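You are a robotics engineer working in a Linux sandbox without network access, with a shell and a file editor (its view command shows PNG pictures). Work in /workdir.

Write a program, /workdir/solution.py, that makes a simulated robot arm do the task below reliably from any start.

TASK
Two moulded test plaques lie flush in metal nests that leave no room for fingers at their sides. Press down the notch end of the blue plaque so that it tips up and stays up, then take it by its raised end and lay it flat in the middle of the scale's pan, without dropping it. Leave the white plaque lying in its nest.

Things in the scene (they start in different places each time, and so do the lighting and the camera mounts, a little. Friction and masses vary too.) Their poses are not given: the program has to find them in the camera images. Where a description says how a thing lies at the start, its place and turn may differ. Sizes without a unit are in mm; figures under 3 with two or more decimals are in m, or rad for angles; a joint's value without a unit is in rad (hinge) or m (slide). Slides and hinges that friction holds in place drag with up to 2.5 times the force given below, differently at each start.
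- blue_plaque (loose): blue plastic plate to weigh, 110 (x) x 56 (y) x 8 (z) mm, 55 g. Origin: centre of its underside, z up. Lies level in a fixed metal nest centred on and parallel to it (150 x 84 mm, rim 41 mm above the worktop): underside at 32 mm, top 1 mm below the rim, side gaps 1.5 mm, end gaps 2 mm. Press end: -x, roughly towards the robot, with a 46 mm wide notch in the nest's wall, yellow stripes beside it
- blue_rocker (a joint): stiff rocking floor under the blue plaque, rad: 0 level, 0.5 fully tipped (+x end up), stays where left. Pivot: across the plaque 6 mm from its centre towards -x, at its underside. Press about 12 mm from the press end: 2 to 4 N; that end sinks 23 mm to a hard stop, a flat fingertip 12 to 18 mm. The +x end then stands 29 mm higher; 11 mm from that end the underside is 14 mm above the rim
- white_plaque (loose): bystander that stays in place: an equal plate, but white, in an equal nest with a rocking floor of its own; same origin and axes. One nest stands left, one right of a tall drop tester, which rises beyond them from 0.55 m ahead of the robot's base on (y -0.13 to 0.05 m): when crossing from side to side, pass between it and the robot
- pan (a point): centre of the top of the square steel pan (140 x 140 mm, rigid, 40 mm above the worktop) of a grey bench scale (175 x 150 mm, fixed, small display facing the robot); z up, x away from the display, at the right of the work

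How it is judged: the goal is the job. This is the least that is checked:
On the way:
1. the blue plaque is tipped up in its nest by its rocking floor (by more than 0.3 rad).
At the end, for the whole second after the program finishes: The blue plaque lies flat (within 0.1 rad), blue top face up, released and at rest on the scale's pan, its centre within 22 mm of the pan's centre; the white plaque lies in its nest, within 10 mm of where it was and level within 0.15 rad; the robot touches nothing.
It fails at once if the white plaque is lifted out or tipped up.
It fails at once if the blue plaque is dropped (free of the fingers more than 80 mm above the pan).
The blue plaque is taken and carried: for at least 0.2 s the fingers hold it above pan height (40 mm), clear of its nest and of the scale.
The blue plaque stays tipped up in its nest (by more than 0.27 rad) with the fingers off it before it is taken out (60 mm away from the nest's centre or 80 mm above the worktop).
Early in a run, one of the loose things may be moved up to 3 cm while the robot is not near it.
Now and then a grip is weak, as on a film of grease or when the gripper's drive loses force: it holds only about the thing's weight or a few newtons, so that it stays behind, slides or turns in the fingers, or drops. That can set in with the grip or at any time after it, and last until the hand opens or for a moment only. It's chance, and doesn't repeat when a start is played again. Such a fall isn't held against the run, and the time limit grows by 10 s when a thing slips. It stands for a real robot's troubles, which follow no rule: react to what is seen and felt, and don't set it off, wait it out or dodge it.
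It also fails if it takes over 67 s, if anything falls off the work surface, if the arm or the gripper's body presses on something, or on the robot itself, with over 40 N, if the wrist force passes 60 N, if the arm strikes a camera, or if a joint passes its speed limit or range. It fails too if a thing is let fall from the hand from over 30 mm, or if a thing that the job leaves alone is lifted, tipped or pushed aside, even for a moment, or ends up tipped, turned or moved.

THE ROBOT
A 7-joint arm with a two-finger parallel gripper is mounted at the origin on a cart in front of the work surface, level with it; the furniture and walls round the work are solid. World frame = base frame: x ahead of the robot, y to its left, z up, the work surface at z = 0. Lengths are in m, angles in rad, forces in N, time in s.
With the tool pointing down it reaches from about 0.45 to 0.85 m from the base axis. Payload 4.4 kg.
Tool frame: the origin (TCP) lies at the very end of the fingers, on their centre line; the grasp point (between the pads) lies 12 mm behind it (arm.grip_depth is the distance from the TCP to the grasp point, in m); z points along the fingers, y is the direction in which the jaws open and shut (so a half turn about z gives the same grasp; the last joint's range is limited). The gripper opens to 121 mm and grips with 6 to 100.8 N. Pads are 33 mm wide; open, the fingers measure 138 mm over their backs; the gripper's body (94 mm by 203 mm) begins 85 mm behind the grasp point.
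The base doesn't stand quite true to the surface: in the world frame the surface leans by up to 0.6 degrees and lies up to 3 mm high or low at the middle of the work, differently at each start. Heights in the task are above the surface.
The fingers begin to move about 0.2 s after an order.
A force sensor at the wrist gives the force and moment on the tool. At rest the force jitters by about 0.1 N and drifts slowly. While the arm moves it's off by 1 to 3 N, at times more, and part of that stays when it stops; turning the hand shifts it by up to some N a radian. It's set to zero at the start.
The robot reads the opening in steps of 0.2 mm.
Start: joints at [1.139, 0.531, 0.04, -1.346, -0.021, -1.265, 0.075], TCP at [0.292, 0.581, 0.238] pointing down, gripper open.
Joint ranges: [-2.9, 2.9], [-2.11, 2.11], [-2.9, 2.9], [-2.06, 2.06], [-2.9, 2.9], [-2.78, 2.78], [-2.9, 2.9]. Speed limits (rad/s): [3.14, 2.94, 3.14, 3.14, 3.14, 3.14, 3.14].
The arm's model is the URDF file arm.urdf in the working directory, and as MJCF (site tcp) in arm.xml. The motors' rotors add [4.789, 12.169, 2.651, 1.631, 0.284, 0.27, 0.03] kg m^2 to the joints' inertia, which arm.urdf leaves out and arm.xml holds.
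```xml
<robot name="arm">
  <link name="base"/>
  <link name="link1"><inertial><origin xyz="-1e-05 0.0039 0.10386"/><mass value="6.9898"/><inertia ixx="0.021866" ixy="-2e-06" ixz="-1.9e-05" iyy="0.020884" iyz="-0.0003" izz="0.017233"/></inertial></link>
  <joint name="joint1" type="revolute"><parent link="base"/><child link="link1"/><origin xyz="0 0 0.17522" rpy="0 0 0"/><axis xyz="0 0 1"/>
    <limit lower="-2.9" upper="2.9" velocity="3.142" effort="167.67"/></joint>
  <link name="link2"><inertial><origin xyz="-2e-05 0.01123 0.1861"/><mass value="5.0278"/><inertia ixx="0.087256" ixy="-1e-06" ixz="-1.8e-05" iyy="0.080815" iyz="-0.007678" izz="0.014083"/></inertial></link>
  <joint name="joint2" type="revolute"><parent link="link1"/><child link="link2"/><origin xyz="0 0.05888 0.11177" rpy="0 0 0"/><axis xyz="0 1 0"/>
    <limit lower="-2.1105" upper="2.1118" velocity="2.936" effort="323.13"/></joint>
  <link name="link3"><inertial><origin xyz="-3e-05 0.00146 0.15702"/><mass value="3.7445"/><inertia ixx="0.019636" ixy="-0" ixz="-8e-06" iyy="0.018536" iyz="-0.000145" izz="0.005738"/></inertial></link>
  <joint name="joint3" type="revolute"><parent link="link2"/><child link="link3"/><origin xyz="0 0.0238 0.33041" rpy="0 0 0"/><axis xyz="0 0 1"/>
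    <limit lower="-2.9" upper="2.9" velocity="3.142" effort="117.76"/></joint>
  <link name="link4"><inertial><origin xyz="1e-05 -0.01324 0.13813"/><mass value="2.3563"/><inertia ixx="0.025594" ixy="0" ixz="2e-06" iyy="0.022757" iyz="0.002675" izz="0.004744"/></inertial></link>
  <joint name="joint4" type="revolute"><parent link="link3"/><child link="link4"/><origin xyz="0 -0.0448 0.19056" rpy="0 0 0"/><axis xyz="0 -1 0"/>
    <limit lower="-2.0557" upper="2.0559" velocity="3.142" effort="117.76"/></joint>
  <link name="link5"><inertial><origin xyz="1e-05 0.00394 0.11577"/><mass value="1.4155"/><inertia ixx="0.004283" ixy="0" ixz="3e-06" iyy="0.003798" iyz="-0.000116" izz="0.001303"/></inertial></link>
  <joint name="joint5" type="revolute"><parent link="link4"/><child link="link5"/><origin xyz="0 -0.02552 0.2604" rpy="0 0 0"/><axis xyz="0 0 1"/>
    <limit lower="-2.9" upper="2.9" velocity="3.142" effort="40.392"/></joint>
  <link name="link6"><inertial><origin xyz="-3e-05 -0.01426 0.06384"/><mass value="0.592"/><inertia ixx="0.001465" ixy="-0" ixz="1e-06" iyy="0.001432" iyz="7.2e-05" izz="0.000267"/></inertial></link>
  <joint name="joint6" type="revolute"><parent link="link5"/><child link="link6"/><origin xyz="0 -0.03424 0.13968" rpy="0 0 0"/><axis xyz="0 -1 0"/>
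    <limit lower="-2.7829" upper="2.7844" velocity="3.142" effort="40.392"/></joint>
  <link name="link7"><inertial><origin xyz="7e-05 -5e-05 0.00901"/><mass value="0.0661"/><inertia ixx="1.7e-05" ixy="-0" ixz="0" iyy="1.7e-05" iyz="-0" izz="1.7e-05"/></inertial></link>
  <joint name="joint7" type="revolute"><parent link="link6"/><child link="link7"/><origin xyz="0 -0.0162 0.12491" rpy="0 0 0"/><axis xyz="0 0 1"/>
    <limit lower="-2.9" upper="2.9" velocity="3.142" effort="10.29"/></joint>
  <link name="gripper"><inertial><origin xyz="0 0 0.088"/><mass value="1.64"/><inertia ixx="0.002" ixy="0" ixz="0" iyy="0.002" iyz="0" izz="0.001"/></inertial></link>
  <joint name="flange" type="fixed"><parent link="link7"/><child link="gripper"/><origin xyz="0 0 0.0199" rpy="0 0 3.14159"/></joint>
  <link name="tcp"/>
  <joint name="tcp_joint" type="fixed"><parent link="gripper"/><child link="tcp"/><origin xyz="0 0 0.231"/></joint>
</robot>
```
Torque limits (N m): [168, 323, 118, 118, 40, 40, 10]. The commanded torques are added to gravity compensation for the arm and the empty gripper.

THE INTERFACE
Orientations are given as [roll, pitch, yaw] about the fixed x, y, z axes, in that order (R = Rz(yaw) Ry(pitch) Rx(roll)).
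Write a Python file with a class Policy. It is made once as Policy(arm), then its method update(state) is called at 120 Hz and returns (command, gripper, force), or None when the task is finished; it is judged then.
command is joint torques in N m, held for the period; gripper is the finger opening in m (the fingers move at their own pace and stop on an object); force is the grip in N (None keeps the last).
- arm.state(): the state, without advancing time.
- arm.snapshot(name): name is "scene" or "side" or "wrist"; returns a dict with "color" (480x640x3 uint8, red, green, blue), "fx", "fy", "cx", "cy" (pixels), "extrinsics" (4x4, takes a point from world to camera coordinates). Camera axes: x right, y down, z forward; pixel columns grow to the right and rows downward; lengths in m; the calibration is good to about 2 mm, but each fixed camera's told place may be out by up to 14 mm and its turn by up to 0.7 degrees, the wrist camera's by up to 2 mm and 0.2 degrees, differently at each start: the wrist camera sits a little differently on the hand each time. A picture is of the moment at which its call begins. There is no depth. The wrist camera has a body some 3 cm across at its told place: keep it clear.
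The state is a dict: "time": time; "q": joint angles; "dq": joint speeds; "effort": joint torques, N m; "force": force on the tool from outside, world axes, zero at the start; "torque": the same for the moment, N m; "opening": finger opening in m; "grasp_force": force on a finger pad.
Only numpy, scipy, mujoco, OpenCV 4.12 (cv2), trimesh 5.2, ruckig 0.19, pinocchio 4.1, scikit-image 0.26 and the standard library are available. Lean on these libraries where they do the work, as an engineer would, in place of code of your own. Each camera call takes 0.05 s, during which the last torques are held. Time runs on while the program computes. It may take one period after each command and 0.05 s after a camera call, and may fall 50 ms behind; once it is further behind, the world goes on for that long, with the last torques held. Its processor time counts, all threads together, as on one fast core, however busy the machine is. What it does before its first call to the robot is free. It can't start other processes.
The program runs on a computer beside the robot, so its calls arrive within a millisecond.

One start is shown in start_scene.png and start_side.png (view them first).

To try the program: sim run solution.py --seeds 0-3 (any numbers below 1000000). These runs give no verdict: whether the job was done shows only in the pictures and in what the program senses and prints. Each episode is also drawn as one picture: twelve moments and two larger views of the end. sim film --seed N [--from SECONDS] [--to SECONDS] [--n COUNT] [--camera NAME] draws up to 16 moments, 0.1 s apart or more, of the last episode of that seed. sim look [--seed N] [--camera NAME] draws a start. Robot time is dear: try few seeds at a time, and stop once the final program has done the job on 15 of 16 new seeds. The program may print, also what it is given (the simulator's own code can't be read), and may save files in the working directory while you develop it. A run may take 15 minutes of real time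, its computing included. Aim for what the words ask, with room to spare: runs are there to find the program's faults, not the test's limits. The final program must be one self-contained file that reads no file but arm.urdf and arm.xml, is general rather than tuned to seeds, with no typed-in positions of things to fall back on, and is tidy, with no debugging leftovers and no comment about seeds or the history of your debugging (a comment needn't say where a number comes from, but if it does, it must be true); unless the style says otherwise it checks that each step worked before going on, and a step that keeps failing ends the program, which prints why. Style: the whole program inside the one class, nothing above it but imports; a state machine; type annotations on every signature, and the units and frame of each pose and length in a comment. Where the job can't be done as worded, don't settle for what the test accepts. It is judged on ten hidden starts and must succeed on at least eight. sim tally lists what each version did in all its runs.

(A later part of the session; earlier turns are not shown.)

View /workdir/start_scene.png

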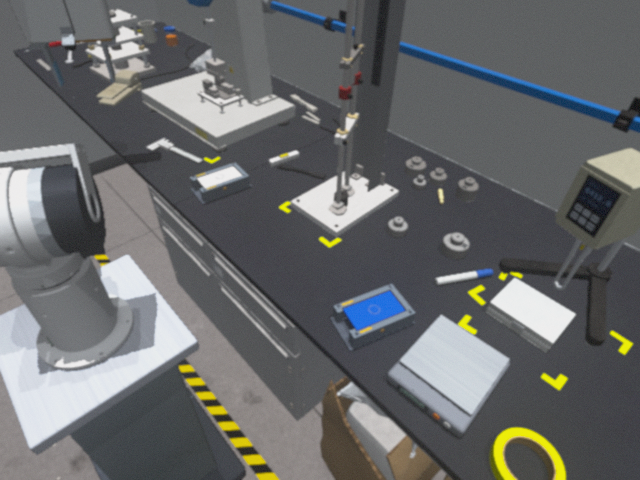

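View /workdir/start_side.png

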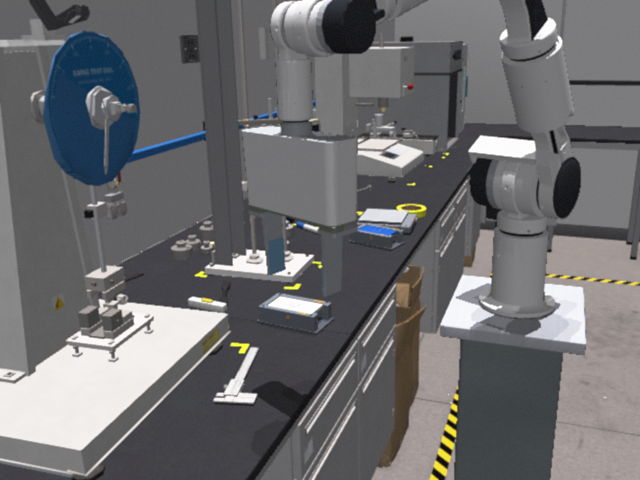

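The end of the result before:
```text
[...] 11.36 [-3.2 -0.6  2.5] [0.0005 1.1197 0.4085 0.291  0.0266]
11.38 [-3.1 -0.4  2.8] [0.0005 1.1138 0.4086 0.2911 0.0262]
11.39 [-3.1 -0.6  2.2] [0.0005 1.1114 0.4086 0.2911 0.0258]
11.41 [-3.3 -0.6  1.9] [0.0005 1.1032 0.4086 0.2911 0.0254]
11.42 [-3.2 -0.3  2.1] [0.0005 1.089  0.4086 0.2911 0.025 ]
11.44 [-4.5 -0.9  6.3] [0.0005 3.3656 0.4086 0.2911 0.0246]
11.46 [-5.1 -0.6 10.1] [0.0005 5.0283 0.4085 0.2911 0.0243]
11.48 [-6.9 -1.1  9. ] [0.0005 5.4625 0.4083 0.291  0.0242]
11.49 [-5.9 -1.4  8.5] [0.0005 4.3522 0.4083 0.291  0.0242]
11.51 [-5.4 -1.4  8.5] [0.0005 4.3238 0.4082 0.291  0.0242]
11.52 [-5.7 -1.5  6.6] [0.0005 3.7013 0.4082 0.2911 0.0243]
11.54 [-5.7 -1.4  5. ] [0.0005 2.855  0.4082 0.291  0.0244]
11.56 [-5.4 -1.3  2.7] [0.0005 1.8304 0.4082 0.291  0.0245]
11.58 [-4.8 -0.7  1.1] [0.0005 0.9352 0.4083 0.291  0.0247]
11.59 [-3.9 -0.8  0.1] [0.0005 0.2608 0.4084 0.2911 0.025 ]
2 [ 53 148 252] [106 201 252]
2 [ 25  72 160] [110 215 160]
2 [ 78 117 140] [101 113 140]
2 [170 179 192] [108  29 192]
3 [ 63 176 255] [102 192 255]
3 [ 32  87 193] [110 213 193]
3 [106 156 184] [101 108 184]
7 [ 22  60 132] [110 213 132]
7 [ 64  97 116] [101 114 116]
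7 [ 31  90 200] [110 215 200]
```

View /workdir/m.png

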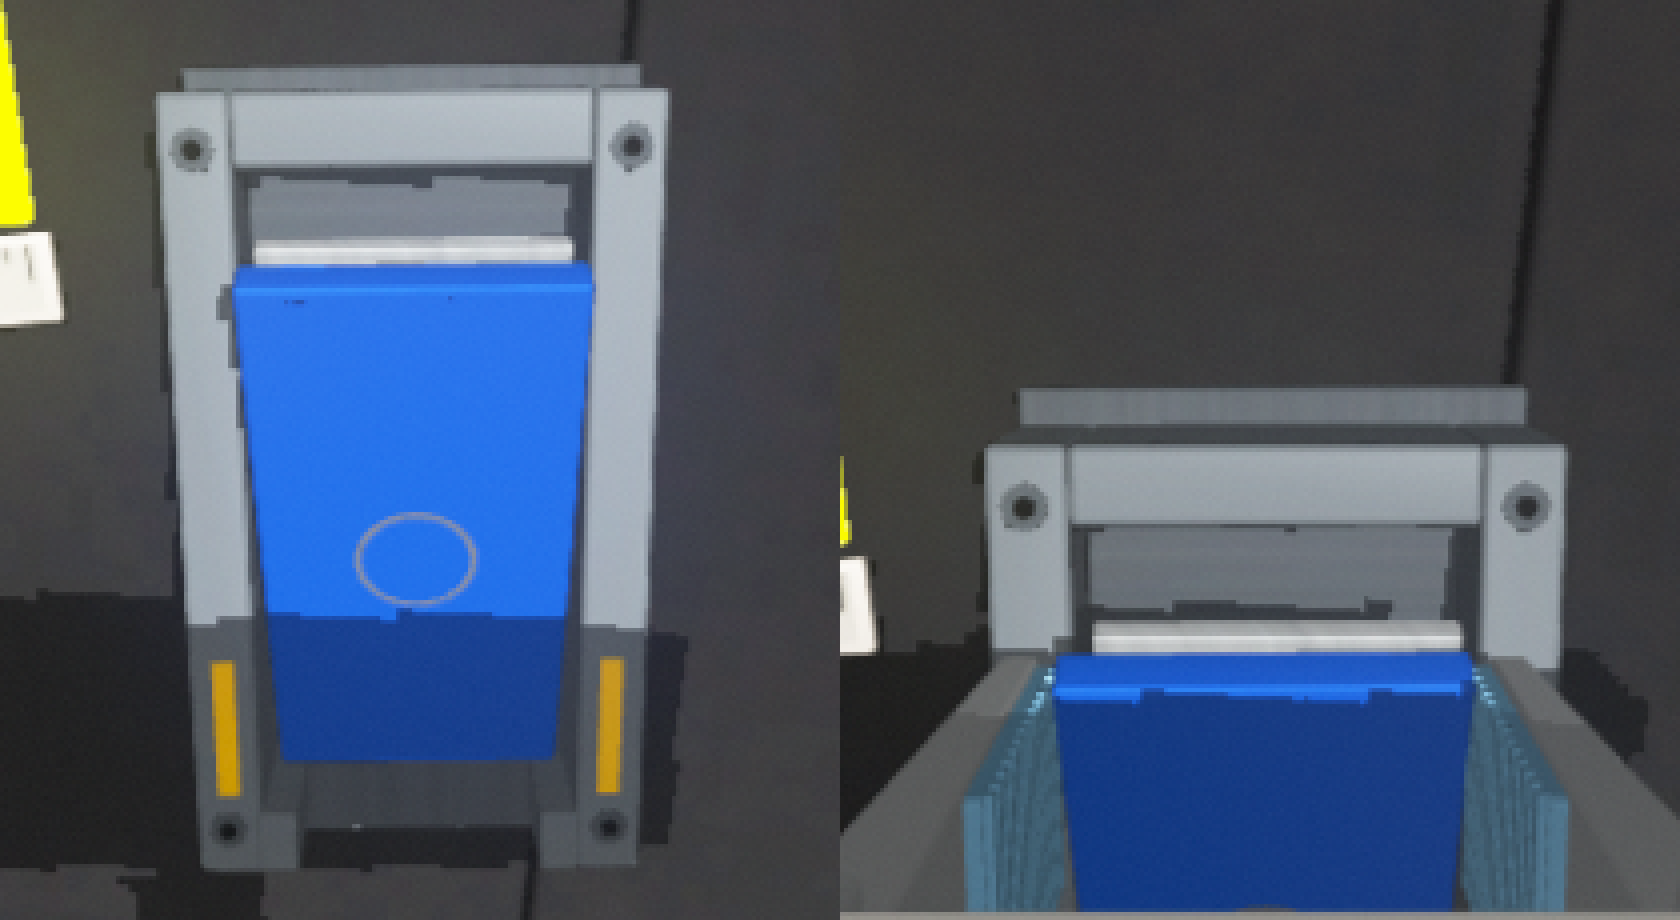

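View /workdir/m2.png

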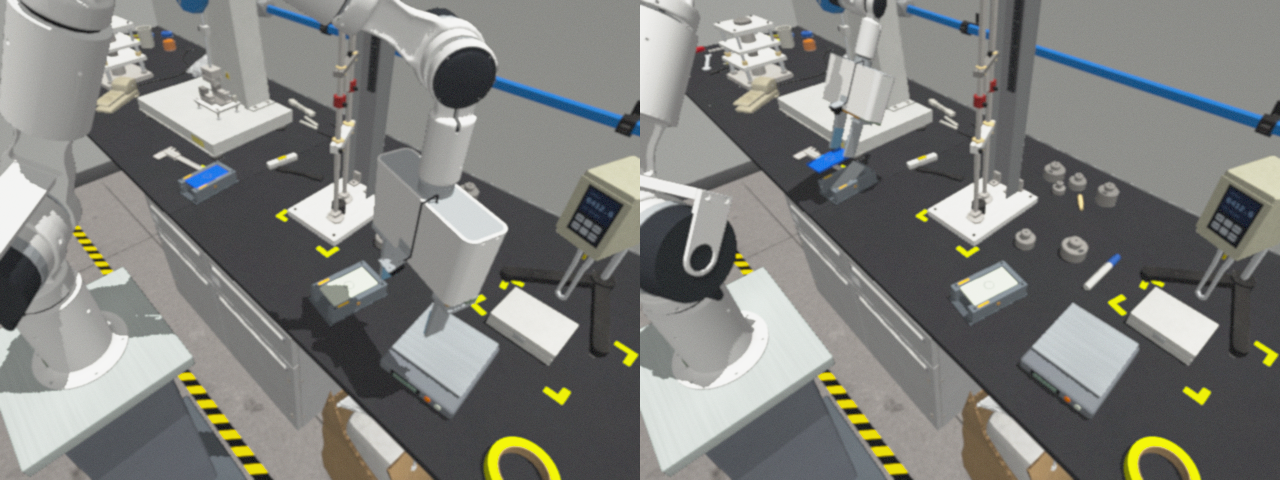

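```bash
cd /workdir; cat > solution.py <<'E'
from collections import Counter
from typing import Any, Callable, Generator, Iterator, Optional

import cv2
import mujoco
import numpy as np
from scipy.interpolate import CubicSpline
from scipy.optimize import least_squares
from scipy.spatial.transform import Rotation, Slerp


class Policy:
    """Tips the blue plaque up in its nest, takes it out and lays it on the scale's pan.

    A state machine: each `_state_<name>` method is a generator that yields once per control
    period and returns the next state's name. `inspect` looks at the plaque and decides what
    it needs next, so it both checks each step and recovers from slips.

    Lengths are in m, angles in rad, forces in N, times in s. Poses are 4x4 matrices. Frames:
      world   the robot's base frame;
      tool    origin at the TCP, z along the fingers, y along the jaws, x towards the camera;
      plaque  origin at its centre, x along its length, z out of its upper face.
    The hand's "lean" is its turn about the jaw axis: 0 points straight down, and a positive
    lean takes the wrist towards the camera's side.
    """

    Step = Generator[None, None, Optional[str]]
    Picture = dict[str, Any]

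    PERIOD = 1 / 120                            # s
    UP = np.array([0.0, 0.0, 1.0])              # world
    MAX_VISITS = 8                              # per state; twice as many for `inspect`

    # The task's things.
    PLAQUE_HALF = np.array([0.055, 0.028, 0.004])       # m, half sizes, plaque frame
    PLAQUE_CORNERS = (np.array(list(np.ndindex(2, 2, 2))) * 2 - 1) * PLAQUE_HALF  # m, plaque frame
    RING_RADIUS = 0.011                         # m, of the mark in the middle of the top face
    NEST_LEVEL = 0.036                          # m, world z of the plaque's centre in its nest
    ROCKER_STOP = 0.5                           # rad
    PAN_LEVEL = 0.040                           # m, world z
    PAN_SIDE = 0.140                            # m
    LEVEL_DOUBT = 0.010                         # m, bound on the error of a nominal world z
    TESTER_BOX = np.array([[0.55, -0.13], [1.0, 0.05]])     # m, world xy, low and high corner
    WORK_AREA = np.array([[0.25, -0.75], [0.80, 0.65]])     # m, world xy, low and high corner

    # The hand.
    PAD_HALF = 0.0165                           # m, half a pad's width, along tool x
    PINCH = np.array([0.006, 0.0, -0.007])      # m, tool frame, about where a held plaque pivots
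    HAND_POINTS = np.array(                     # m, tool frame: body corners, camera, wrist
        [[x, y, z] for x in (-0.047, 0.047) for y in (-0.102, 0.102) for z in (-0.097, -0.231)]
        + [[0.083, 0.0, -0.211], [0.06, 0.0, -0.376], [-0.06, 0.0, -0.376],
           [0.0, 0.06, -0.376], [0.0, -0.06, -0.376]])
    WRIST_ROWS = 312                            # px, the hand's body hides the rows below
    FULL_OPEN = 0.120                           # m
    GRIP_FORCE = 30.0                           # N
    LAY_FORCE = 12.0                            # N, low enough for the plaque to pivot on the pan

    # The moves.
    BANDWIDTH = 25.0                            # rad/s, of the joint servo
    JOINT_MARGIN = 0.04                         # rad, kept from the ends of the joint ranges
    LOOK_POINT = np.array([0.06, 0.0, 0.10])    # m, tool frame, where a thing is looked at
    CARRY_LEVEL = 0.140                         # m, world z of the TCP: a dangling plaque clears all
    LANE_X = 0.42                               # m, world x of the TCP when passing the tester
    LANE_YS = (0.13, -0.04, -0.21)              # m, world y of the waypoints in that lane
    LANE_LEAN = 0.12                            # rad
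    PRESS_X = -0.042                            # m, plaque frame, where the fingertips' edge presses
    PRESS_FORCE = 15.0                          # N, more than the stiffest rocker drags with
    TOUCH_FORCE = 6.0                           # N
    GRASP_X = 0.044                             # m, plaque frame, pads' lowest corner at a raised end
    MAX_LEAN = 0.70                             # rad, when laying the plaque down
    CENTRED = 0.012                             # m, accepted distance from the pan's centre

    def __init__(self, arm: Any) -> None:
        self.arm = arm
        self.model = mujoco.MjModel.from_xml_path("arm.xml")
        self.model.opt.gravity[:] = 0.0         # the robot compensates gravity itself
        self.data = mujoco.MjData(self.model)
        self.state: dict[str, Any] = {}
        self.machine = self._run()

        self.q, self.dq, self.ddq = np.zeros((3, 7))    # joint reference: rad, rad/s, rad/s^2
        self.integral = np.zeros(7)             # rad/s^2
        self.mean_torque = np.zeros(7)          # N m
        self.resting = False
        self.opening = self.FULL_OPEN           # m, commanded
        self.grip = self.GRIP_FORCE             # N, commanded

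        self.plaque = np.eye(4)                 # world pose, as last seen or expected
        self.pan = np.zeros(3)                  # m, world, centre of its top
        self.nest: Optional[np.ndarray] = None  # world pose of the plaque lying level in its nest
        self.stop_point: Optional[np.ndarray] = None    # m, world, felt on the fully tipped plaque
        self.scene_shift = np.zeros(3)          # m, world, correction of the scene camera's place
        self.in_hand = np.eye(4)                # the held plaque's pose in the tool frame
        self.held_width = 0.0                   # m, the plaque's size between the jaws
        self.face_up = True
        self.visits: Counter[str] = Counter()
        self.reason = "start"                   # why the current state was entered

    # ------------------------------------------------------------------ control loop

    def update(self, state: dict[str, Any]) -> Optional[tuple[np.ndarray, float, float]]:
        self.state = state
        try:
            next(self.machine)
        except StopIteration:
            return None
        except RuntimeError as error:
            print(f"Giving up at {state['time']:.1f} s: {error}")
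            return None
        return self._servo(), self.opening, self.grip

    def _run(self) -> Iterator[None]:
        self.q = np.array(self.state["q"])
        name: Optional[str] = "survey"
        while name is not None:
            self.visits[name] += 1
            if self.visits[name] > self.MAX_VISITS * (2 if name == "inspect" else 1):
                raise RuntimeError(f"step '{name}' keeps failing ({self.reason})")
            name = yield from getattr(self, f"_state_{name}")()

    def _retry(self, reason: str, name: str) -> str:
        """Reports a step that went wrong and names the state that deals with it."""
        self.reason = reason
        print(f"{self.state['time']:.1f} s: {reason}")
        return name

    def _servo(self) -> np.ndarray:
        """Computed-torque PID on the joint reference; N m."""
        w = self.BANDWIDTH
        error = self.q - self.state["q"]
        self.integral = np.clip(self.integral + 6.0 * w * w * error * self.PERIOD, -8.0, 8.0)
        self.data.qpos[:] = self.state["q"]
        self.data.qvel[:] = self.dq
        self.data.qacc[:] = self.ddq + w * w * error + 2 * w * (self.dq - self.state["dq"]) + self.integral
        self.model.opt.disableflags |= int(mujoco.mjtDisableBit.mjDSBL_CONSTRAINT)
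        mujoco.mj_inverse(self.model, self.data)
        torque = self.data.qfrc_inverse.copy()
        self.mean_torque += 0.2 * (torque - self.mean_torque)
        return self.mean_torque.copy() if self.resting else torque

    # ------------------------------------------------------------------ states

    def _state_survey(self) -> Step:
        """Finds the plaque and the pan roughly in the scene camera."""
        (scene,) = yield from self._photograph("scene")
        plaque = self._spot_plaque(scene, self.NEST_LEVEL)
        right_half = np.array([self.WORK_AREA[0], [self.WORK_AREA[1, 0], self.TESTER_BOX[0, 1]]])
        pan = self._spot_pan(scene, right_half, 0.003)
        if plaque is None or pan is None:
            return self._retry(f"the {'pan' if pan is None else 'blue plaque'} is not in sight", "survey")
        self.plaque, self.pan = plaque[0], pan
        return "measure_pan"

    def _state_measure_pan(self) -> Step:
        """Measures the pan with the wrist camera, and by it corrects the scene camera."""
        yield from self._travel(self._look_pose(self.pan, 0.0, 0.04))
        (wrist,) = yield from self._photograph("wrist")
        pan = self._spot_pan(wrist, self.pan[:2] + np.array([[-0.14], [0.14]]), 0.0015)
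        if pan is None:
            raise RuntimeError("the wrist camera does not see the pan where the scene camera did")
        self.scene_shift = pan - self.pan
        self.pan = pan
        return "inspect"

    def _state_inspect(self) -> Step:
        """Measures the plaque from above and decides what is to be done with it."""
        self.opening = self.FULL_OPEN
        expected = self.plaque[:3, 3].copy()    # m, world
        heading = self._heading(self.plaque) if self.nest is None or self._in_nest() else 0.0
        yield from self._travel(self._look_pose(expected, heading, 0.0))
        (wrist,) = yield from self._photograph("wrist")
        found = self._spot_plaque(wrist, expected[2])
        if found is None:
            return self._retry("the blue plaque is not where it was expected", "search")
        self.plaque, outline = found
        if np.linalg.norm((self.plaque[:3, 3] - expected)[:2]) > 0.035:
            return "inspect"
        self.plaque = self._fit_lying(wrist, outline, self.plaque)
        if self.nest is None:
            self.nest = self._pose(self.plaque[:3, 3], self._heading(self.plaque), 0.0)
        slope = np.arccos(min(1.0, self.plaque[2, 2]))      # rad, from level
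        self.face_up = self._shows_ring(wrist, self.plaque)

        if self._in_nest():
            if self.plaque[2, 0] < np.sin(0.4):
                return "press" if self.stop_point is None else self._retry("the plaque is not tipped up", "press")
            self._snap_to_rocker()
            return "grasp"
        off_centre = np.linalg.norm((self.plaque[:3, 3] - self.pan)[:2])    # m
        if off_centre < self.CENTRED and slope < 0.1:
            if not self.face_up:
                raise RuntimeError("the plaque lies face down on the pan")
            print(f"Done at {self.state['time']:.1f} s: the plaque lies {off_centre * 1e3:.0f} mm from the pan's centre")
            return None
        return self._retry(f"the plaque lies {off_centre * 1e3:.0f} mm from the pan's centre", "grasp")

    def _state_search(self) -> Step:
        """Looks for a lost plaque in the scene camera, with the arm on either side in turn."""
        side = self.LANE_YS[0] if self.visits["search"] % 2 else self.pan[1]    # m, world y
        yield from self._travel(self._hand_pose(np.array([self.LANE_X, side, 0.22]), 0.0, 0.0))
        (scene,) = yield from self._photograph("scene")
        found = self._spot_plaque(scene, self.NEST_LEVEL / 2)
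        if found is None:
            return self._retry("the blue plaque is not in sight", "search")
        self.plaque = found[0]
        return "inspect"

    def _state_press(self) -> Step:
        """Presses the notch end down to the rocker's stop with the shut fingers' leading edge."""
        edge = np.array([self.PAD_HALF, 0.0, 0.0])          # m, tool frame
        spot = self._apply(self.nest, np.array([self.PRESS_X, 0.0, self.PLAQUE_HALF[2]]))   # m, world
        options = [self._hand_pose(spot - 0.028 * self.UP, self._heading(self.nest), lean, edge)
                   for lean in (0.15, 0.22, 0.30, 0.38)]
        bottom = self._choose(options)
        self.opening = 0.0
        yield from self._line(self._raised(bottom, 0.038), 0.12)
        if not (yield from self._await_fingers(0.003)):
            return self._retry("the fingers did not shut", "inspect")
        if (yield from self._feel(bottom, 0.022, self.PRESS_FORCE)):
            self.stop_point = self._apply(self._tool(), edge)
        yield from self._line(self._raised(bottom, 0.055), 0.10)
        return "inspect"

    def _state_grasp(self) -> Step:
        """Pinches the plaque between its sides, the fingertips about level with its underside."""
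        target, self.held_width = self._plan_grasp()
        self.opening, self.grip = min(self.FULL_OPEN, self.held_width + 0.024), self.GRIP_FORCE
        above = self._raised(target, max(0.04, self.NEST_LEVEL + 0.03 - target[2, 3]))
        yield from self._line(above, 0.15)
        yield from self._line(self._raised(target, 0.016), 0.08)
        if (yield from self._feel(target, 0.022, self.TOUCH_FORCE)):
            yield from self._line(self._raised(self._tool(), 0.001), 0.05)
        self.opening = self.held_width - 0.03
        yield from self._await_fingers(self.held_width + 0.002)
        yield from self._wait(0.1)
        if not self._holding() or self.state["grasp_force"] < self.grip / 2:
            yield from self._let_go()
            return self._retry("the grip did not take", "inspect")
        self.in_hand = np.linalg.inv(self._tool()) @ self.plaque
        self.in_hand[1, 3] = 0.0
        return "lift"

    def _state_lift(self) -> Step:
        """Lifts the plaque a little, and further only if it has come along firmly."""
        start = self._tool()
        (before,) = yield from self._photograph("wrist")
        yield from self._line(self._raised(start, 0.02), 0.06)
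        (after,) = yield from self._photograph("wrist")
        if self._shifted(before, after) or not self._holding() or self.state["grasp_force"] < self.grip / 2:
            if self._holding():
                yield from self._feel(start, 0.04, self.TOUCH_FORCE)
            yield from self._let_go()
            return self._retry("the grip is weak: the plaque is put back", "inspect")
        yield from self._line(self._raised(start, self.CARRY_LEVEL - start[2, 3]), 0.14, self._dropped)
        return "carry" if self._holding() else "lost"

    def _state_carry(self) -> Step:
        """Brings the plaque over the pan and measures how it now sits in the fingers."""
        for _ in range(3):
            over = self._plan_lay()[0]
            over[2, 3] = self.CARRY_LEVEL
            yield from self._travel(over, self._dropped)
            if not self._holding():
                return "lost"
            pictures = yield from self._photograph("wrist", "scene")
            seen = self._fit_held(pictures)
            turned = abs(self._level_lean(seen) - self._level_lean(self.in_hand))       # rad
            slid = np.linalg.norm(seen[:3, 3] - self.in_hand[:3, 3])                    # m
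            if turned < 0.15 and slid < 0.010:
                break
            self._retry(f"the plaque has turned {turned:.2f} rad and moved {slid * 1e3:.0f} mm in the fingers", "carry")
            self.in_hand = seen
        return "lay"

    def _state_lay(self) -> Step:
        """Lowers the plaque until it or the fingertips touch the pan, and lets go."""
        path = self._plan_lay()
        yield from self._line(self._raised(path[0], self.LEVEL_DOUBT), 0.10, self._dropped)
        self.grip = self.LAY_FORCE
        if len(path) > 1 and self._holding():
            yield from self._follow(path[:-1] + [self._raised(path[-1], self.LEVEL_DOUBT)], 0.05, self._dropped)
        if not self._holding():
            return "lost"
        touched = yield from self._feel(self._raised(path[-1], -self.LEVEL_DOUBT), 0.015, self.TOUCH_FORCE)
        if not touched:
            self._retry("the pan was not felt under the plaque", "carry")
            yield from self._line(self._raised(path[-1], self.CARRY_LEVEL - path[-1][2, 3]), 0.10)
            return "carry"
        yield from self._line(self._raised(self._tool(), 0.0003), 0.05)
        yield from self._let_go()
        self.plaque = self._pose(self.pan + self.PLAQUE_HALF[2] * self.UP, 0.0, 0.0)
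        return "inspect"

    def _state_lost(self) -> Step:
        """The plaque has left the fingers: it is expected below where they held it."""
        centre = (self._tool() @ self.in_hand)[:3, 3]       # m, world
        self.plaque = self._pose(np.array([*centre[:2], self.NEST_LEVEL / 2]), 0.0, 0.0)
        yield from self._let_go()
        return self._retry("the plaque slipped out of the fingers", "inspect")

    # ------------------------------------------------------------------ planning

    def _in_nest(self) -> bool:
        """Whether the plaque lies, level or tipped, in its own nest."""
        relative = np.linalg.inv(self.nest) @ self.plaque   # pose in the frame of `nest`
        return bool(np.all(np.abs(relative[:3, 3]) < (0.015, 0.006, 0.014)) and abs(relative[1, 0]) < 0.1)

    def _snap_to_rocker(self) -> None:
        """Moves the plaque's pose into the plane felt at the rocker's stop, if the two agree."""
        if self.stop_point is None:
            return
        pose = self._pose(self.plaque[:3, 3], self._heading(self.plaque), -self.ROCKER_STOP)
        gap = (self.stop_point - pose[:3, 3]) @ pose[:3, 2] - self.PLAQUE_HALF[2]   # m, along its z
        if abs(gap) < 0.007 and abs(np.arcsin(self.plaque[2, 0]) - self.ROCKER_STOP) < 0.07:
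            pose[:3, 3] += gap * pose[:3, 2]
            self.plaque = pose

    def _plan_grasp(self) -> tuple[np.ndarray, float]:
        """The world pose of the tool for the pinch, as square to the plaque as the arm can
        reach, and the plaque's size between the jaws (m)."""
        level = self.plaque[2, 2] > np.cos(0.1)
        plaque = self._pose(self.plaque[:3, 3], self._heading(self.plaque), 0.0) if level else self.plaque
        depth = 0.006 if level else 0.002       # m, of the pads' lowest corner below the underside
        options, widths, costs = [], [], []
        for quarter in (0, 2, 1, 3) if level else (0, 2):
            frame = plaque @ self._pose(np.zeros(3), quarter * np.pi / 2, 0.0)      # world pose
            for lean in np.r_[0.05:0.71:0.05, -0.1:-0.71:-0.1]:
                along = 0.012 * np.sign(lean) if level else self.GRASP_X * np.sign(frame[2, 0])    # m
                corner = np.array([along, 0.0, -self.PLAQUE_HALF[2] - depth])       # m, in `frame`
                edge = np.array([self.PAD_HALF * np.sign(lean), 0.0, 0.0])          # m, tool frame
                options.append(frame @ self._hand_pose(corner, 0.0, lean, edge))
                widths.append(2 * self.PLAQUE_HALF[1 - quarter % 2])
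                costs.append(abs(lean) + 0.4 * (quarter % 2) + 0.3 * (1 - frame[0, 0]))
        order = np.argsort(costs)
        best = self._choose([options[i] for i in order])
        return best, next(width for option, width in zip(options, widths) if option is best)

    def _plan_lay(self) -> list[np.ndarray]:
        """World poses of the tool, from first touch to the plaque lying level on the pan's centre.

        There is just one unless the plaque hangs more steeply than the hand can make up for:
        then its low end is set down first, and it pivots in the fingers as they come down.
        """
        needed = self._level_lean(self.in_hand)
        lean = float(np.clip(needed, -self.MAX_LEAN, self.MAX_LEAN))
        holds = [self._pivoted(self.in_hand, angle)         # plaque poses in the tool frame
                 for angle in np.linspace(0.0, lean - needed, 1 + int(np.ceil(abs(lean - needed) / 0.2)))]
        tips = np.array([[self.PAD_HALF, 0.0, 0.0], [-self.PAD_HALF, 0.0, 0.0]])    # m, tool frame
        paths = []
        for turn in (1.35, 1.15, 1.55, 0.95):   # rad from the pan's bearing: lean across the reach
            hand = self._hand_pose(np.zeros(3), np.arctan2(self.pan[1], self.pan[0]) + turn, lean)
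            corners = [self._apply(hand @ hold, self.PLAQUE_CORNERS) for hold in holds]     # m, from the TCP
            foot = np.argmin(corners[0][:, 2])
            end = self.pan - (hand @ holds[-1])[:3, 3]      # m, world, the TCP's last place
            path = []
            for points in corners:
                pose = hand.copy()
                pose[:2, 3] = (end + corners[-1][foot] - points[foot])[:2]
                pose[2, 3] = self.pan[2] - min(points[:, 2].min(), self._apply(hand, tips)[:, 2].min())
                path.append(pose)
            paths.append(path)
        best = self._choose([path[-1] for path in paths])
        return next(path for path in paths if path[-1] is best)

    def _look_pose(self, point: np.ndarray, heading: float, extra: float) -> np.ndarray:
        """The world pose of the tool that shows `point` (m, world) to the wrist camera,
        from `extra` (m) further off than usual."""
        aim = self.LOOK_POINT + extra * self.UP             # m, tool frame
        return self._choose([self._hand_pose(point, heading, lean, aim + back * self.UP)
                             for back in (0.0, 0.05, 0.10) for lean in (0.1, 0.2, 0.3, 0.0, 0.4, -0.15, -0.3)])

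    def _choose(self, options: list[np.ndarray]) -> np.ndarray:
        """The first of these world poses of the tool that the arm reaches clear of the drop
        tester's footprint, or else the one that is least over its edge."""
        best, least = None, 0.03                # m, the footprint is wider than the tester's mast
        for pose in options:
            if self._solve(pose) is None:
                continue
            points = self._apply(pose, self.HAND_POINTS)    # m, world
            inside = np.minimum(points[:, :2] - self.TESTER_BOX[0], self.TESTER_BOX[1] - points[:, :2])
            overlap = inside.min(axis=1).max()              # m
            if overlap < 0.0:
                return pose
            if overlap < least:
                best, least = pose, overlap
        if best is None:
            raise RuntimeError(f"the hand cannot reach {options[0][:3, 3].round(3)} safely")
        return best

    # ------------------------------------------------------------------ geometry

    @staticmethod
    def _pose(place: np.ndarray, yaw: float, pitch: float, roll: float = 0.0) -> np.ndarray:
        pose = np.eye(4)
        pose[:3, :3] = Rotation.from_euler("ZYX", [yaw, pitch, roll]).as_matrix()
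        pose[:3, 3] = place
        return pose

    def _hand_pose(self, place: np.ndarray, heading: float, lean: float,
                   point: Optional[np.ndarray] = None) -> np.ndarray:
        """The tool's pose that puts `point` (m, tool frame; else the TCP) at `place` (m)."""
        pose = self._pose(place, heading, lean, np.pi)
        if point is not None:
            pose[:3, 3] -= pose[:3, :3] @ point
        return pose

    @staticmethod
    def _apply(pose: np.ndarray, points: np.ndarray) -> np.ndarray:
        return points @ pose[:3, :3].T + pose[:3, 3]

    @staticmethod
    def _raised(pose: np.ndarray, height: float) -> np.ndarray:
        """A world pose moved up by `height` (m)."""
        result = pose.copy()
        result[2, 3] += height
        return result

    @staticmethod
    def _heading(pose: np.ndarray) -> float:
        return float(np.arctan2(pose[1, 0], pose[0, 0]))

    @staticmethod
    def _level_lean(hold: np.ndarray) -> float:
        """The hand's lean at which a plaque with this pose in the tool frame is level."""
        return float(np.arctan2(-hold[0, 2], -hold[2, 2]))

    def _pivoted(self, hold: np.ndarray, angle: float) -> np.ndarray:
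        """A plaque pose in the tool frame, turned about the pinch so that its level lean
        grows by `angle`."""
        turn = self._pose(self.PINCH, 0.0, angle)
        turn[:3, 3] -= turn[:3, :3] @ self.PINCH
        return turn @ hold

    def _forward(self, q: np.ndarray) -> np.ndarray:
        """The tool's world pose at these joint angles."""
        self.data.qpos[:] = q
        mujoco.mj_kinematics(self.model, self.data)
        pose = np.eye(4)
        pose[:3, :3] = self.data.site("tcp").xmat.reshape(3, 3)
        pose[:3, 3] = self.data.site("tcp").xpos
        return pose

    def _tool(self) -> np.ndarray:
        """The tool's measured world pose."""
        return self._forward(self.state["q"])

    def _solve(self, pose: np.ndarray) -> Optional[np.ndarray]:
        """Joint angles for a world pose of the tool, elbow up; None if it is out of reach."""
        bearing = np.arctan2(pose[1, 3], pose[0, 3])
        twist = (bearing - self._heading(pose) + np.pi) % (2 * np.pi) - np.pi
        q = np.array([bearing, 0.6, 0.0, -1.6, 0.0, -0.95, twist])
        jacobian = np.zeros((7, 7))
        jacobian[6, 2] = 1.0                    # the spare freedom keeps joint 3 at zero
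        for _ in range(20):
            now = self._forward(q)
            error = np.r_[pose[:3, 3] - now[:3, 3], cv2.Rodrigues(pose[:3, :3] @ now[:3, :3].T)[0].ravel(), -q[2]]
            if np.abs(error).max() < 5e-5:
                low, high = self.model.jnt_range.T
                within = np.all(q > low + self.JOINT_MARGIN) and np.all(q < high - self.JOINT_MARGIN)
                return q if within and q[5] < -0.15 else None
            mujoco.mj_comPos(self.model, self.data)
            mujoco.mj_jacSite(self.model, self.data, jacobian[:3], jacobian[3:6], self.model.site("tcp").id)
            step = np.linalg.solve(jacobian, error)
            q = q + step * min(1.0, 0.4 / np.abs(step).max())
        return None

    # ------------------------------------------------------------------ motion

    def _wait(self, duration: float) -> Iterator[None]:
        for _ in range(round(duration / self.PERIOD)):
            yield

    def _follow(self, poses: list[np.ndarray], speed: float,
                stop: Optional[Callable[[], bool]] = None) -> Iterator[None]:
        """Moves the tool smoothly through world poses at a mean `speed` (m/s), and brakes
        along the way if `stop` says so. Poses on the way that are out of reach are cut short."""
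        solved = [self._solve(pose) for pose in poses]
        if solved[-1] is None:
            raise RuntimeError(f"the hand cannot reach {poses[-1][:3, 3].round(3)}")
        joints = np.array([self.q] + [q for q in solved if q is not None])
        places = np.array([self._forward(q)[:3, 3] for q in joints])        # m, world
        spans = np.maximum(np.linalg.norm(np.diff(places, axis=0), axis=1) / speed,
                           np.abs(np.diff(joints, axis=0)).max(axis=1) / 0.8) + 1e-4    # s
        spline = CubicSpline(np.r_[0.0, np.cumsum(spans)] / spans.sum(), joints, bc_type="natural")
        duration = max(spans.sum(), 0.8 * np.sqrt(spans.sum()))            # s
        phase, rate, braking = 0.0, 1.0 / duration, False
        while phase < 1.0 and rate > 0.0:
            braking = braking or (stop is not None and stop())
            change = -1.0 / (0.3 * duration) if braking else 0.0
            rate = max(0.0, rate + change * self.PERIOD)
            phase = min(1.0, phase + rate * self.PERIOD)
            s = phase ** 3 * (10 - 15 * phase + 6 * phase ** 2)             # minimum jerk
            slope = 30 * (phase * (1 - phase)) ** 2
            bend = 60 * phase * (1 - phase) * (1 - 2 * phase)
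            self.q = spline(s)
            self.dq = spline(s, 1) * slope * rate
            self.ddq = spline(s, 2) * (slope * rate) ** 2 + spline(s, 1) * (bend * rate ** 2 + slope * change)
            yield
        self.dq, self.ddq = np.zeros((2, 7))

    def _line(self, goal: np.ndarray, speed: float, stop: Optional[Callable[[], bool]] = None) -> Iterator[None]:
        """Moves the tool straight to a world pose at a mean `speed` (m/s)."""
        start = self._forward(self.q)
        turn = Slerp([0.0, 1.0], Rotation.from_matrix([start[:3, :3], goal[:3, :3]]))
        poses = []
        for share in (0.25, 0.5, 0.75, 1.0):
            pose = start + share * (goal - start)
            pose[:3, :3] = turn(share).as_matrix()
            poses.append(pose)
        yield from self._follow(poses, speed, stop)

    def _travel(self, goal: np.ndarray, stop: Optional[Callable[[], bool]] = None) -> Iterator[None]:
        """Moves the tool to a world pose, by the lane in front of the tester if that is between."""
        start_y, goal_y = self._forward(self.q)[1, 3], goal[1, 3]           # m, world
        lane = [y for y in self.LANE_YS if min(start_y, goal_y) + 0.05 < y < max(start_y, goal_y) - 0.05]
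        poses = [self._hand_pose(np.array([self.LANE_X, y, self.CARRY_LEVEL]), 0.0, self.LANE_LEAN)
                 for y in sorted(lane, reverse=start_y > goal_y)]
        yield from self._follow(poses + [goal], 0.28, stop)

    def _feel(self, goal: np.ndarray, speed: float, limit: float) -> Generator[None, None, bool]:
        """Creeps to a nearby world pose of the tool at `speed` (m/s). Stops, and returns True,
        when the upward force on the tool has grown by `limit` (N)."""
        start, end = self.q.copy(), self._solve(goal)
        if end is None:
            raise RuntimeError(f"the hand cannot reach {goal[:3, 3].round(3)}")
        length = max(1e-4, np.linalg.norm(goal[:3, 3] - self._forward(start)[:3, 3]))      # m
        zero = 0.0                              # N
        for _ in range(8):
            zero += self.state["force"][2] / 8
            yield
        share, rate, touched = 0.0, 0.0, False
        while share < 1.0 and not touched:
            rate = min(speed, rate + 0.2 * self.PERIOD)
            share = min(1.0, share + rate * self.PERIOD / length)
            self.q, self.dq = start + share * (end - start), (end - start) * rate / length
            yield
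            touched = self.state["force"][2] - zero > limit
        self.dq = np.zeros(7)
        return touched

    # ------------------------------------------------------------------ gripper

    def _await_fingers(self, gap: float) -> Generator[None, None, bool]:
        """Waits until the fingers have passed `gap` (m) on their way to the commanded opening."""
        for _ in range(round(1.3 / self.PERIOD)):
            if (self.state["opening"] - gap) * (self.opening - gap) > 0.0:
                return True
            yield
        return False

    def _holding(self) -> bool:
        return abs(self.state["opening"] - self.held_width) < 0.005

    def _dropped(self) -> bool:
        return self.state["opening"] < self.held_width - 0.005

    def _let_go(self) -> Iterator[None]:
        """Opens the fingers just clear of the plaque and draws them up."""
        self.opening, self.grip = min(self.FULL_OPEN, self.held_width + 0.02), self.GRIP_FORCE
        if not (yield from self._await_fingers(self.opening - 0.004)):
            raise RuntimeError("the fingers do not open")
        tool = self._tool()
        yield from self._line(self._raised(tool, max(0.0, self.NEST_LEVEL + 0.06 - tool[2, 3])), 0.12)

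    # ------------------------------------------------------------------ vision

    def _photograph(self, *names: str) -> Generator[None, None, list[Picture]]:
        """Takes pictures at rest, with a smoothed torque held while they are worked on."""
        yield from self._wait(0.1)
        self.resting = True
        yield
        pictures = [dict(self.arm.snapshot(name)) for name in names]
        self.resting = False
        for name, picture in zip(names, pictures):
            picture["rows"] = self.WRIST_ROWS if name == "wrist" else len(picture["color"])
            if name == "scene":
                picture["extrinsics"] = picture["extrinsics"] @ self._pose(-self.scene_shift, 0.0, 0.0)
        return pictures

    def _project(self, picture: Picture, points: np.ndarray) -> np.ndarray:
        """World points (m) to pixels."""
        seen = self._apply(picture["extrinsics"], points)
        return seen[..., :2] / seen[..., 2:] * (picture["fx"], picture["fy"]) + (picture["cx"], picture["cy"])

    @staticmethod
    def _unproject(picture: Picture, pixels: np.ndarray, level: float) -> np.ndarray:
        """Pixels to world points (m) at world z = `level` (m)."""
        camera = np.linalg.inv(picture["extrinsics"])       # world pose
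        flat = (pixels - (picture["cx"], picture["cy"])) / (picture["fx"], picture["fy"])
        rays = np.c_[flat, np.ones(len(flat))] @ camera[:3, :3].T
        return camera[:3, 3] + rays * (level - camera[2, 3]) / rays[:, 2:]

    @staticmethod
    def _blue(picture: Picture) -> np.ndarray:
        """Mask of the plaque's blue, which is more saturated than that of the pads."""
        hsv = cv2.cvtColor(picture["color"][:picture["rows"]], cv2.COLOR_RGB2HSV)
        mask = cv2.inRange(hsv, (96, 150, 50), (122, 255, 255))
        return cv2.morphologyEx(mask, cv2.MORPH_OPEN, np.ones((3, 3), np.uint8))

    def _outlines(self, picture: Picture) -> list[np.ndarray]:
        """Pixel outlines of the blue patches."""
        contours = cv2.findContours(self._blue(picture), cv2.RETR_EXTERNAL, cv2.CHAIN_APPROX_NONE)[0]
        return [contour[:, 0].astype(float) for contour in contours if cv2.contourArea(contour) > 60]

    def _spot_plaque(self, picture: Picture, level: float) -> Optional[tuple[np.ndarray, np.ndarray]]:
        """The plaque's world pose, taken as level at world z = `level` (m), and its outline."""
        best, least = None, 1.3
        for outline in self._outlines(picture):
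            points = self._unproject(picture, outline, level + self.PLAQUE_HALF[2])[:, :2]     # m, world
            if np.any(points < self.WORK_AREA[0]) or np.any(points > self.WORK_AREA[1]):
                continue
            centre, (length, width), degrees = cv2.minAreaRect(points.astype(np.float32))
            heading = np.radians(degrees) + (np.pi / 2 if length < width else 0.0)
            sides = np.maximum(sorted((length, width), reverse=True), 1e-3)                     # m
            misfit = np.abs(np.log(sides / (2 * self.PLAQUE_HALF[:2]))).sum()
            if misfit < least:
                away = (heading + np.pi / 2) % np.pi - np.pi / 2    # the press end is the nearer one
                best, least = (self._pose(np.array([*centre, level]), away, 0.0), outline), misfit
        return best

    def _outline_error(self, picture: Picture, outline: np.ndarray, plaque: np.ndarray) -> np.ndarray:
        """How far (px) outline points lie outside the silhouette of a plaque at a world pose."""
        pixels = self._project(picture, self._apply(plaque, self.PLAQUE_CORNERS))
        hull = pixels[cv2.convexHull(pixels.astype(np.float32), returnPoints=False)[:, 0]]
        edges = np.roll(hull, -1, axis=0) - hull
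        normals = edges[:, ::-1] * (1, -1) / np.linalg.norm(edges, axis=1, keepdims=True)
        return (outline @ normals.T - (hull * normals).sum(axis=1)).max(axis=1) + 0.5

    @staticmethod
    def _thinned(picture: Picture, outline: np.ndarray) -> np.ndarray:
        """Some hundred points of an outline, without those at the edge of the view."""
        keep = np.all((outline > 1) & (outline < (picture["color"].shape[1] - 2, picture["rows"] - 2)), axis=1)
        return outline[keep][::max(1, keep.sum() // 100)]

    def _fit_lying(self, picture: Picture, outline: np.ndarray, rough: np.ndarray) -> np.ndarray:
        """The world pose of the plaque whose silhouette matches the outline."""
        points = self._thinned(picture, outline)
        guess = np.r_[rough[:3, 3], self._heading(rough), 0.0, 0.0]     # m, world; yaw, pitch, roll
        doubt = np.array([0.05, 0.05, 0.02, 1.0, 0.5, 0.05])

        def residuals(x: np.ndarray) -> np.ndarray:
            return np.r_[self._outline_error(picture, points, self._pose(x[:3], *x[3:])), (x - guess) / doubt]

        fits = [least_squares(residuals, guess + (0, 0, 0, 0, pitch, 0), x_scale=doubt, loss="soft_l1", max_nfev=20)
                for pitch in (0.0, -0.5, 0.5)]
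        best = fits[np.argmin([fit.cost for fit in fits])].x
        return self._pose(best[:3], *best[3:])

    def _fit_held(self, pictures: list[Picture]) -> np.ndarray:
        """The held plaque's pose in the tool frame, allowing for a turn and a slide in the jaws."""
        tool = self._tool()
        views = []
        for picture in pictures:
            pinch = self._project(picture, tool[:3, 3])
            reach = 0.04 * picture["fx"] / self._apply(picture["extrinsics"], tool[:3, 3])[2]   # px
            near = [outline for outline in self._outlines(picture)
                    if np.linalg.norm(outline - pinch, axis=1).min() < reach]
            if near:
                views.append((picture, self._thinned(picture, np.vstack(near))))
        doubt = np.array([0.5, 0.01, 0.01])     # rad about the pinch; m along tool x and z

        def moved(x: np.ndarray) -> np.ndarray:
            hold = self._pivoted(self.in_hand, x[0])
            hold[[0, 2], 3] += x[1:]
            return hold

        def residuals(x: np.ndarray) -> np.ndarray:
            plaque = tool @ moved(x)
            return np.concatenate([self._outline_error(*view, plaque) for view in views] + [x / doubt])

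        fits = [least_squares(residuals, [angle, 0.0, 0.0], x_scale=doubt, loss="cauchy", f_scale=2.0, max_nfev=15)
                for angle in (0.0, 0.4, 0.8, 1.2, 1.6, -0.5)]
        return moved(fits[np.argmin([fit.cost for fit in fits])].x)

    def _shifted(self, before: Picture, after: Picture) -> bool:
        """Whether the held plaque looks different in two wrist pictures."""
        first, second = self._blue(before) > 0, self._blue(after) > 0
        return (first & second).sum() < 0.88 * (first | second).sum()

    def _shows_ring(self, picture: Picture, plaque: np.ndarray) -> bool:
        """Whether the pale ring of the top face shows on a plaque at this world pose."""
        angles, radii = np.meshgrid(np.linspace(0, 2 * np.pi, 24, endpoint=False),
                                    self.RING_RADIUS + np.linspace(-0.004, 0.004, 17))
        points = np.dstack([radii * np.cos(angles), radii * np.sin(angles), np.full_like(radii, self.PLAQUE_HALF[2])])
        pixels = self._project(picture, self._apply(plaque, points)).astype(np.float32)
        colours = cv2.remap(picture["color"], pixels, None, cv2.INTER_LINEAR)
        saturation = cv2.cvtColor(colours, cv2.COLOR_RGB2HSV)[..., 1].astype(float)
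        return bool(np.median(saturation.max(axis=0) - saturation.min(axis=0)) > 30)

    def _spot_pan(self, picture: Picture, area: np.ndarray, cell: float) -> Optional[np.ndarray]:
        """The centre (m, world) of the pan-sized square that is brighter than its surroundings
        on all four sides. `area` is the low and high corner (m, world xy) of the region to
        search, `cell` the step (m)."""
        shade = np.log(cv2.cvtColor(picture["color"], cv2.COLOR_RGB2GRAY).astype(np.float32) + 10.0)
        axes = [np.arange(-half, half, cell) for half in (area[1] - area[0]) / 2]      # m
        grid = np.dstack([*np.meshgrid(*axes, indexing="ij"), np.zeros((len(axes[0]), len(axes[1])))])
        half, across = round(self.PAN_SIDE / 2 / cell), max(1, round(0.002 / cell))    # cells
        best, most = None, 0.55
        for heading in np.radians(np.arange(-36, 37, 3)):
            points = self._apply(self._pose(np.array([*area.mean(axis=0), self.PAN_LEVEL]), heading, 0.0), grid)
            top = cv2.remap(shade, self._project(picture, points).astype(np.float32), None, cv2.INTER_LINEAR,
                            borderMode=cv2.BORDER_REPLICATE)
            sides = []
            for axis, kernel in ((0, (2 * half - 5, 1)), (1, (1, 2 * half - 5))):
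                rise = np.roll(top, -across, axis) - np.roll(top, across, axis)
                edge = cv2.blur(np.tanh(rise / 0.15), kernel)
                sides += [np.roll(edge, half, axis), -np.roll(edge, -half, axis)]
            score = (np.min(sides, axis=0) + np.mean(sides, axis=0))[half:-half, half:-half] / 2
            if score.max() > most:
                most = score.max()
                best = points[half:-half, half:-half][np.unravel_index(score.argmax(), score.shape)]
        return best
E
cat > t1.py <<'E'
import pickle,numpy as np,cv2,time
from solution import Policy
np.set_printoptions(precision=4,suppress=True,linewidth=170)
P=Policy(None)
def ang(T):
    from scipy.spatial.transform import Rotation as R
    return T[:3,3],R.from_matrix(T[:3,:3]).as_euler('ZYX')
area=np.array([P.WORK_AREA[0],[.8,-.13]])
cams=[pickle.load(open(f'data/p{i:02d}.pkl','rb'))['scene'] for i in range(3)]
for i in range(1,7):
    c=dict(cams[1]);c['color']=cv2.imread(f'pics/look_{i}.png')[...,::-1].copy();cams.append(c)
for c in cams:
    c['rows']=480;t=time.time();p=P._spot_pan(c,area,.003);print(p,round(time.time()-t,3),ang(P._spot_plaque(c,.036)[0]))
log,pics=pickle.load(open('data/e03.pkl','rb'))
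for d in pics:
    for n,r in(('wrist',312),('scene',480)):
        if n in d:d[n]['rows']=r
p=P._spot_pan(cams[1],area,.003);t=time.time();print(P._spot_pan(pics[1]['wrist'],p[:2]+np.array([[-.14],[.14]]),.0015),time.time()-t)
for k in (2,3,4,5):
    w=pics[k]['wrist'];T,o=P._spot_plaque(w,.036);t=time.time();F=P._fit_lying(w,o,T);print(k,ang(F),time.time()-t,P._shows_ring(w,F),np.abs(P._outline_error(w,o,F)).mean())
print(P._shifted(pics[7]['wrist'],pics[8]['wrist']),P._shifted(pics[7]['wrist'],pics[9]['wrist']))
H=P._pose(np.zeros(3),0,-.5); hold=np.linalg.inv(P._hand_pose(np.zeros(3),0,0))@H
print(P._level_lean(hold),P._level_lean(P._pivoted(hold,.2)))
E
python t1.py
```

```text
[ 0.4933 -0.4333  0.04  ] 0.228 (array([ 0.5014, -0.2332,  0.036 ]), array([-0.2275,  0.    ,  0.    ]))
[ 0.5011 -0.4813  0.04  ] 0.22 (array([0.4669, 0.2944, 0.036 ]), array([0.0853, 0.    , 0.    ]))
[ 0.4506 -0.4748  0.04  ] 0.217 (array([ 0.4851, -0.2298,  0.036 ]), array([-0.3395,  0.    ,  0.    ]))
[ 0.5011 -0.4813  0.04  ] 0.245 (array([0.4669, 0.2944, 0.036 ]), array([0.0853, 0.    , 0.    ]))
[ 0.5274 -0.4141  0.04  ] 0.213 (array([ 0.5367, -0.2133,  0.036 ]), array([-0.2376,  0.    ,  0.    ]))
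[ 0.58   -0.4312  0.04  ] 0.219 (array([0.5165, 0.2374, 0.036 ]), array([-0.2007,  0.    ,  0.    ]))
[ 0.5134 -0.4867  0.04  ] 0.219 (array([ 0.4397, -0.3197,  0.036 ]), array([-0.4154,  0.    ,  0.    ]))
[ 0.4833 -0.5423  0.04  ] 0.214 (array([0.4844, 0.2422, 0.036 ]), array([-0.4504,  0.    ,  0.    ]))
[ 0.48   -0.4794  0.04  ] 0.222 (array([ 0.4315, -0.2617,  0.036 ]), array([-0.194,  0.   ,  0.   ]))
[ 0.5003 -0.4758  0.04  ] 0.19786429405212402
2 (array([0.4638, 0.2962, 0.0361]), array([ 0.092 , -0.0133, -0.0089])) 0.1215357780456543 True 0.2315027868932324
3 (array([0.464 , 0.2962, 0.0352]), array([ 0.0939, -0.0223, -0.0215])) 0.12323117256164551 True 1.0182623260497072
4 (array([0.4564, 0.2956, 0.0345]), array([ 0.0934, -0.5068, -0.0002])) 0.14139127731323242 True 0.2732115937927592
5 (array([0.4761, 0.3026, 0.0543]), array([-1.1007, -1.0925, -0.4575])) 0.16491198539733887 False 2.6135358996377613
False False
0.5 0.7000000000000001
```

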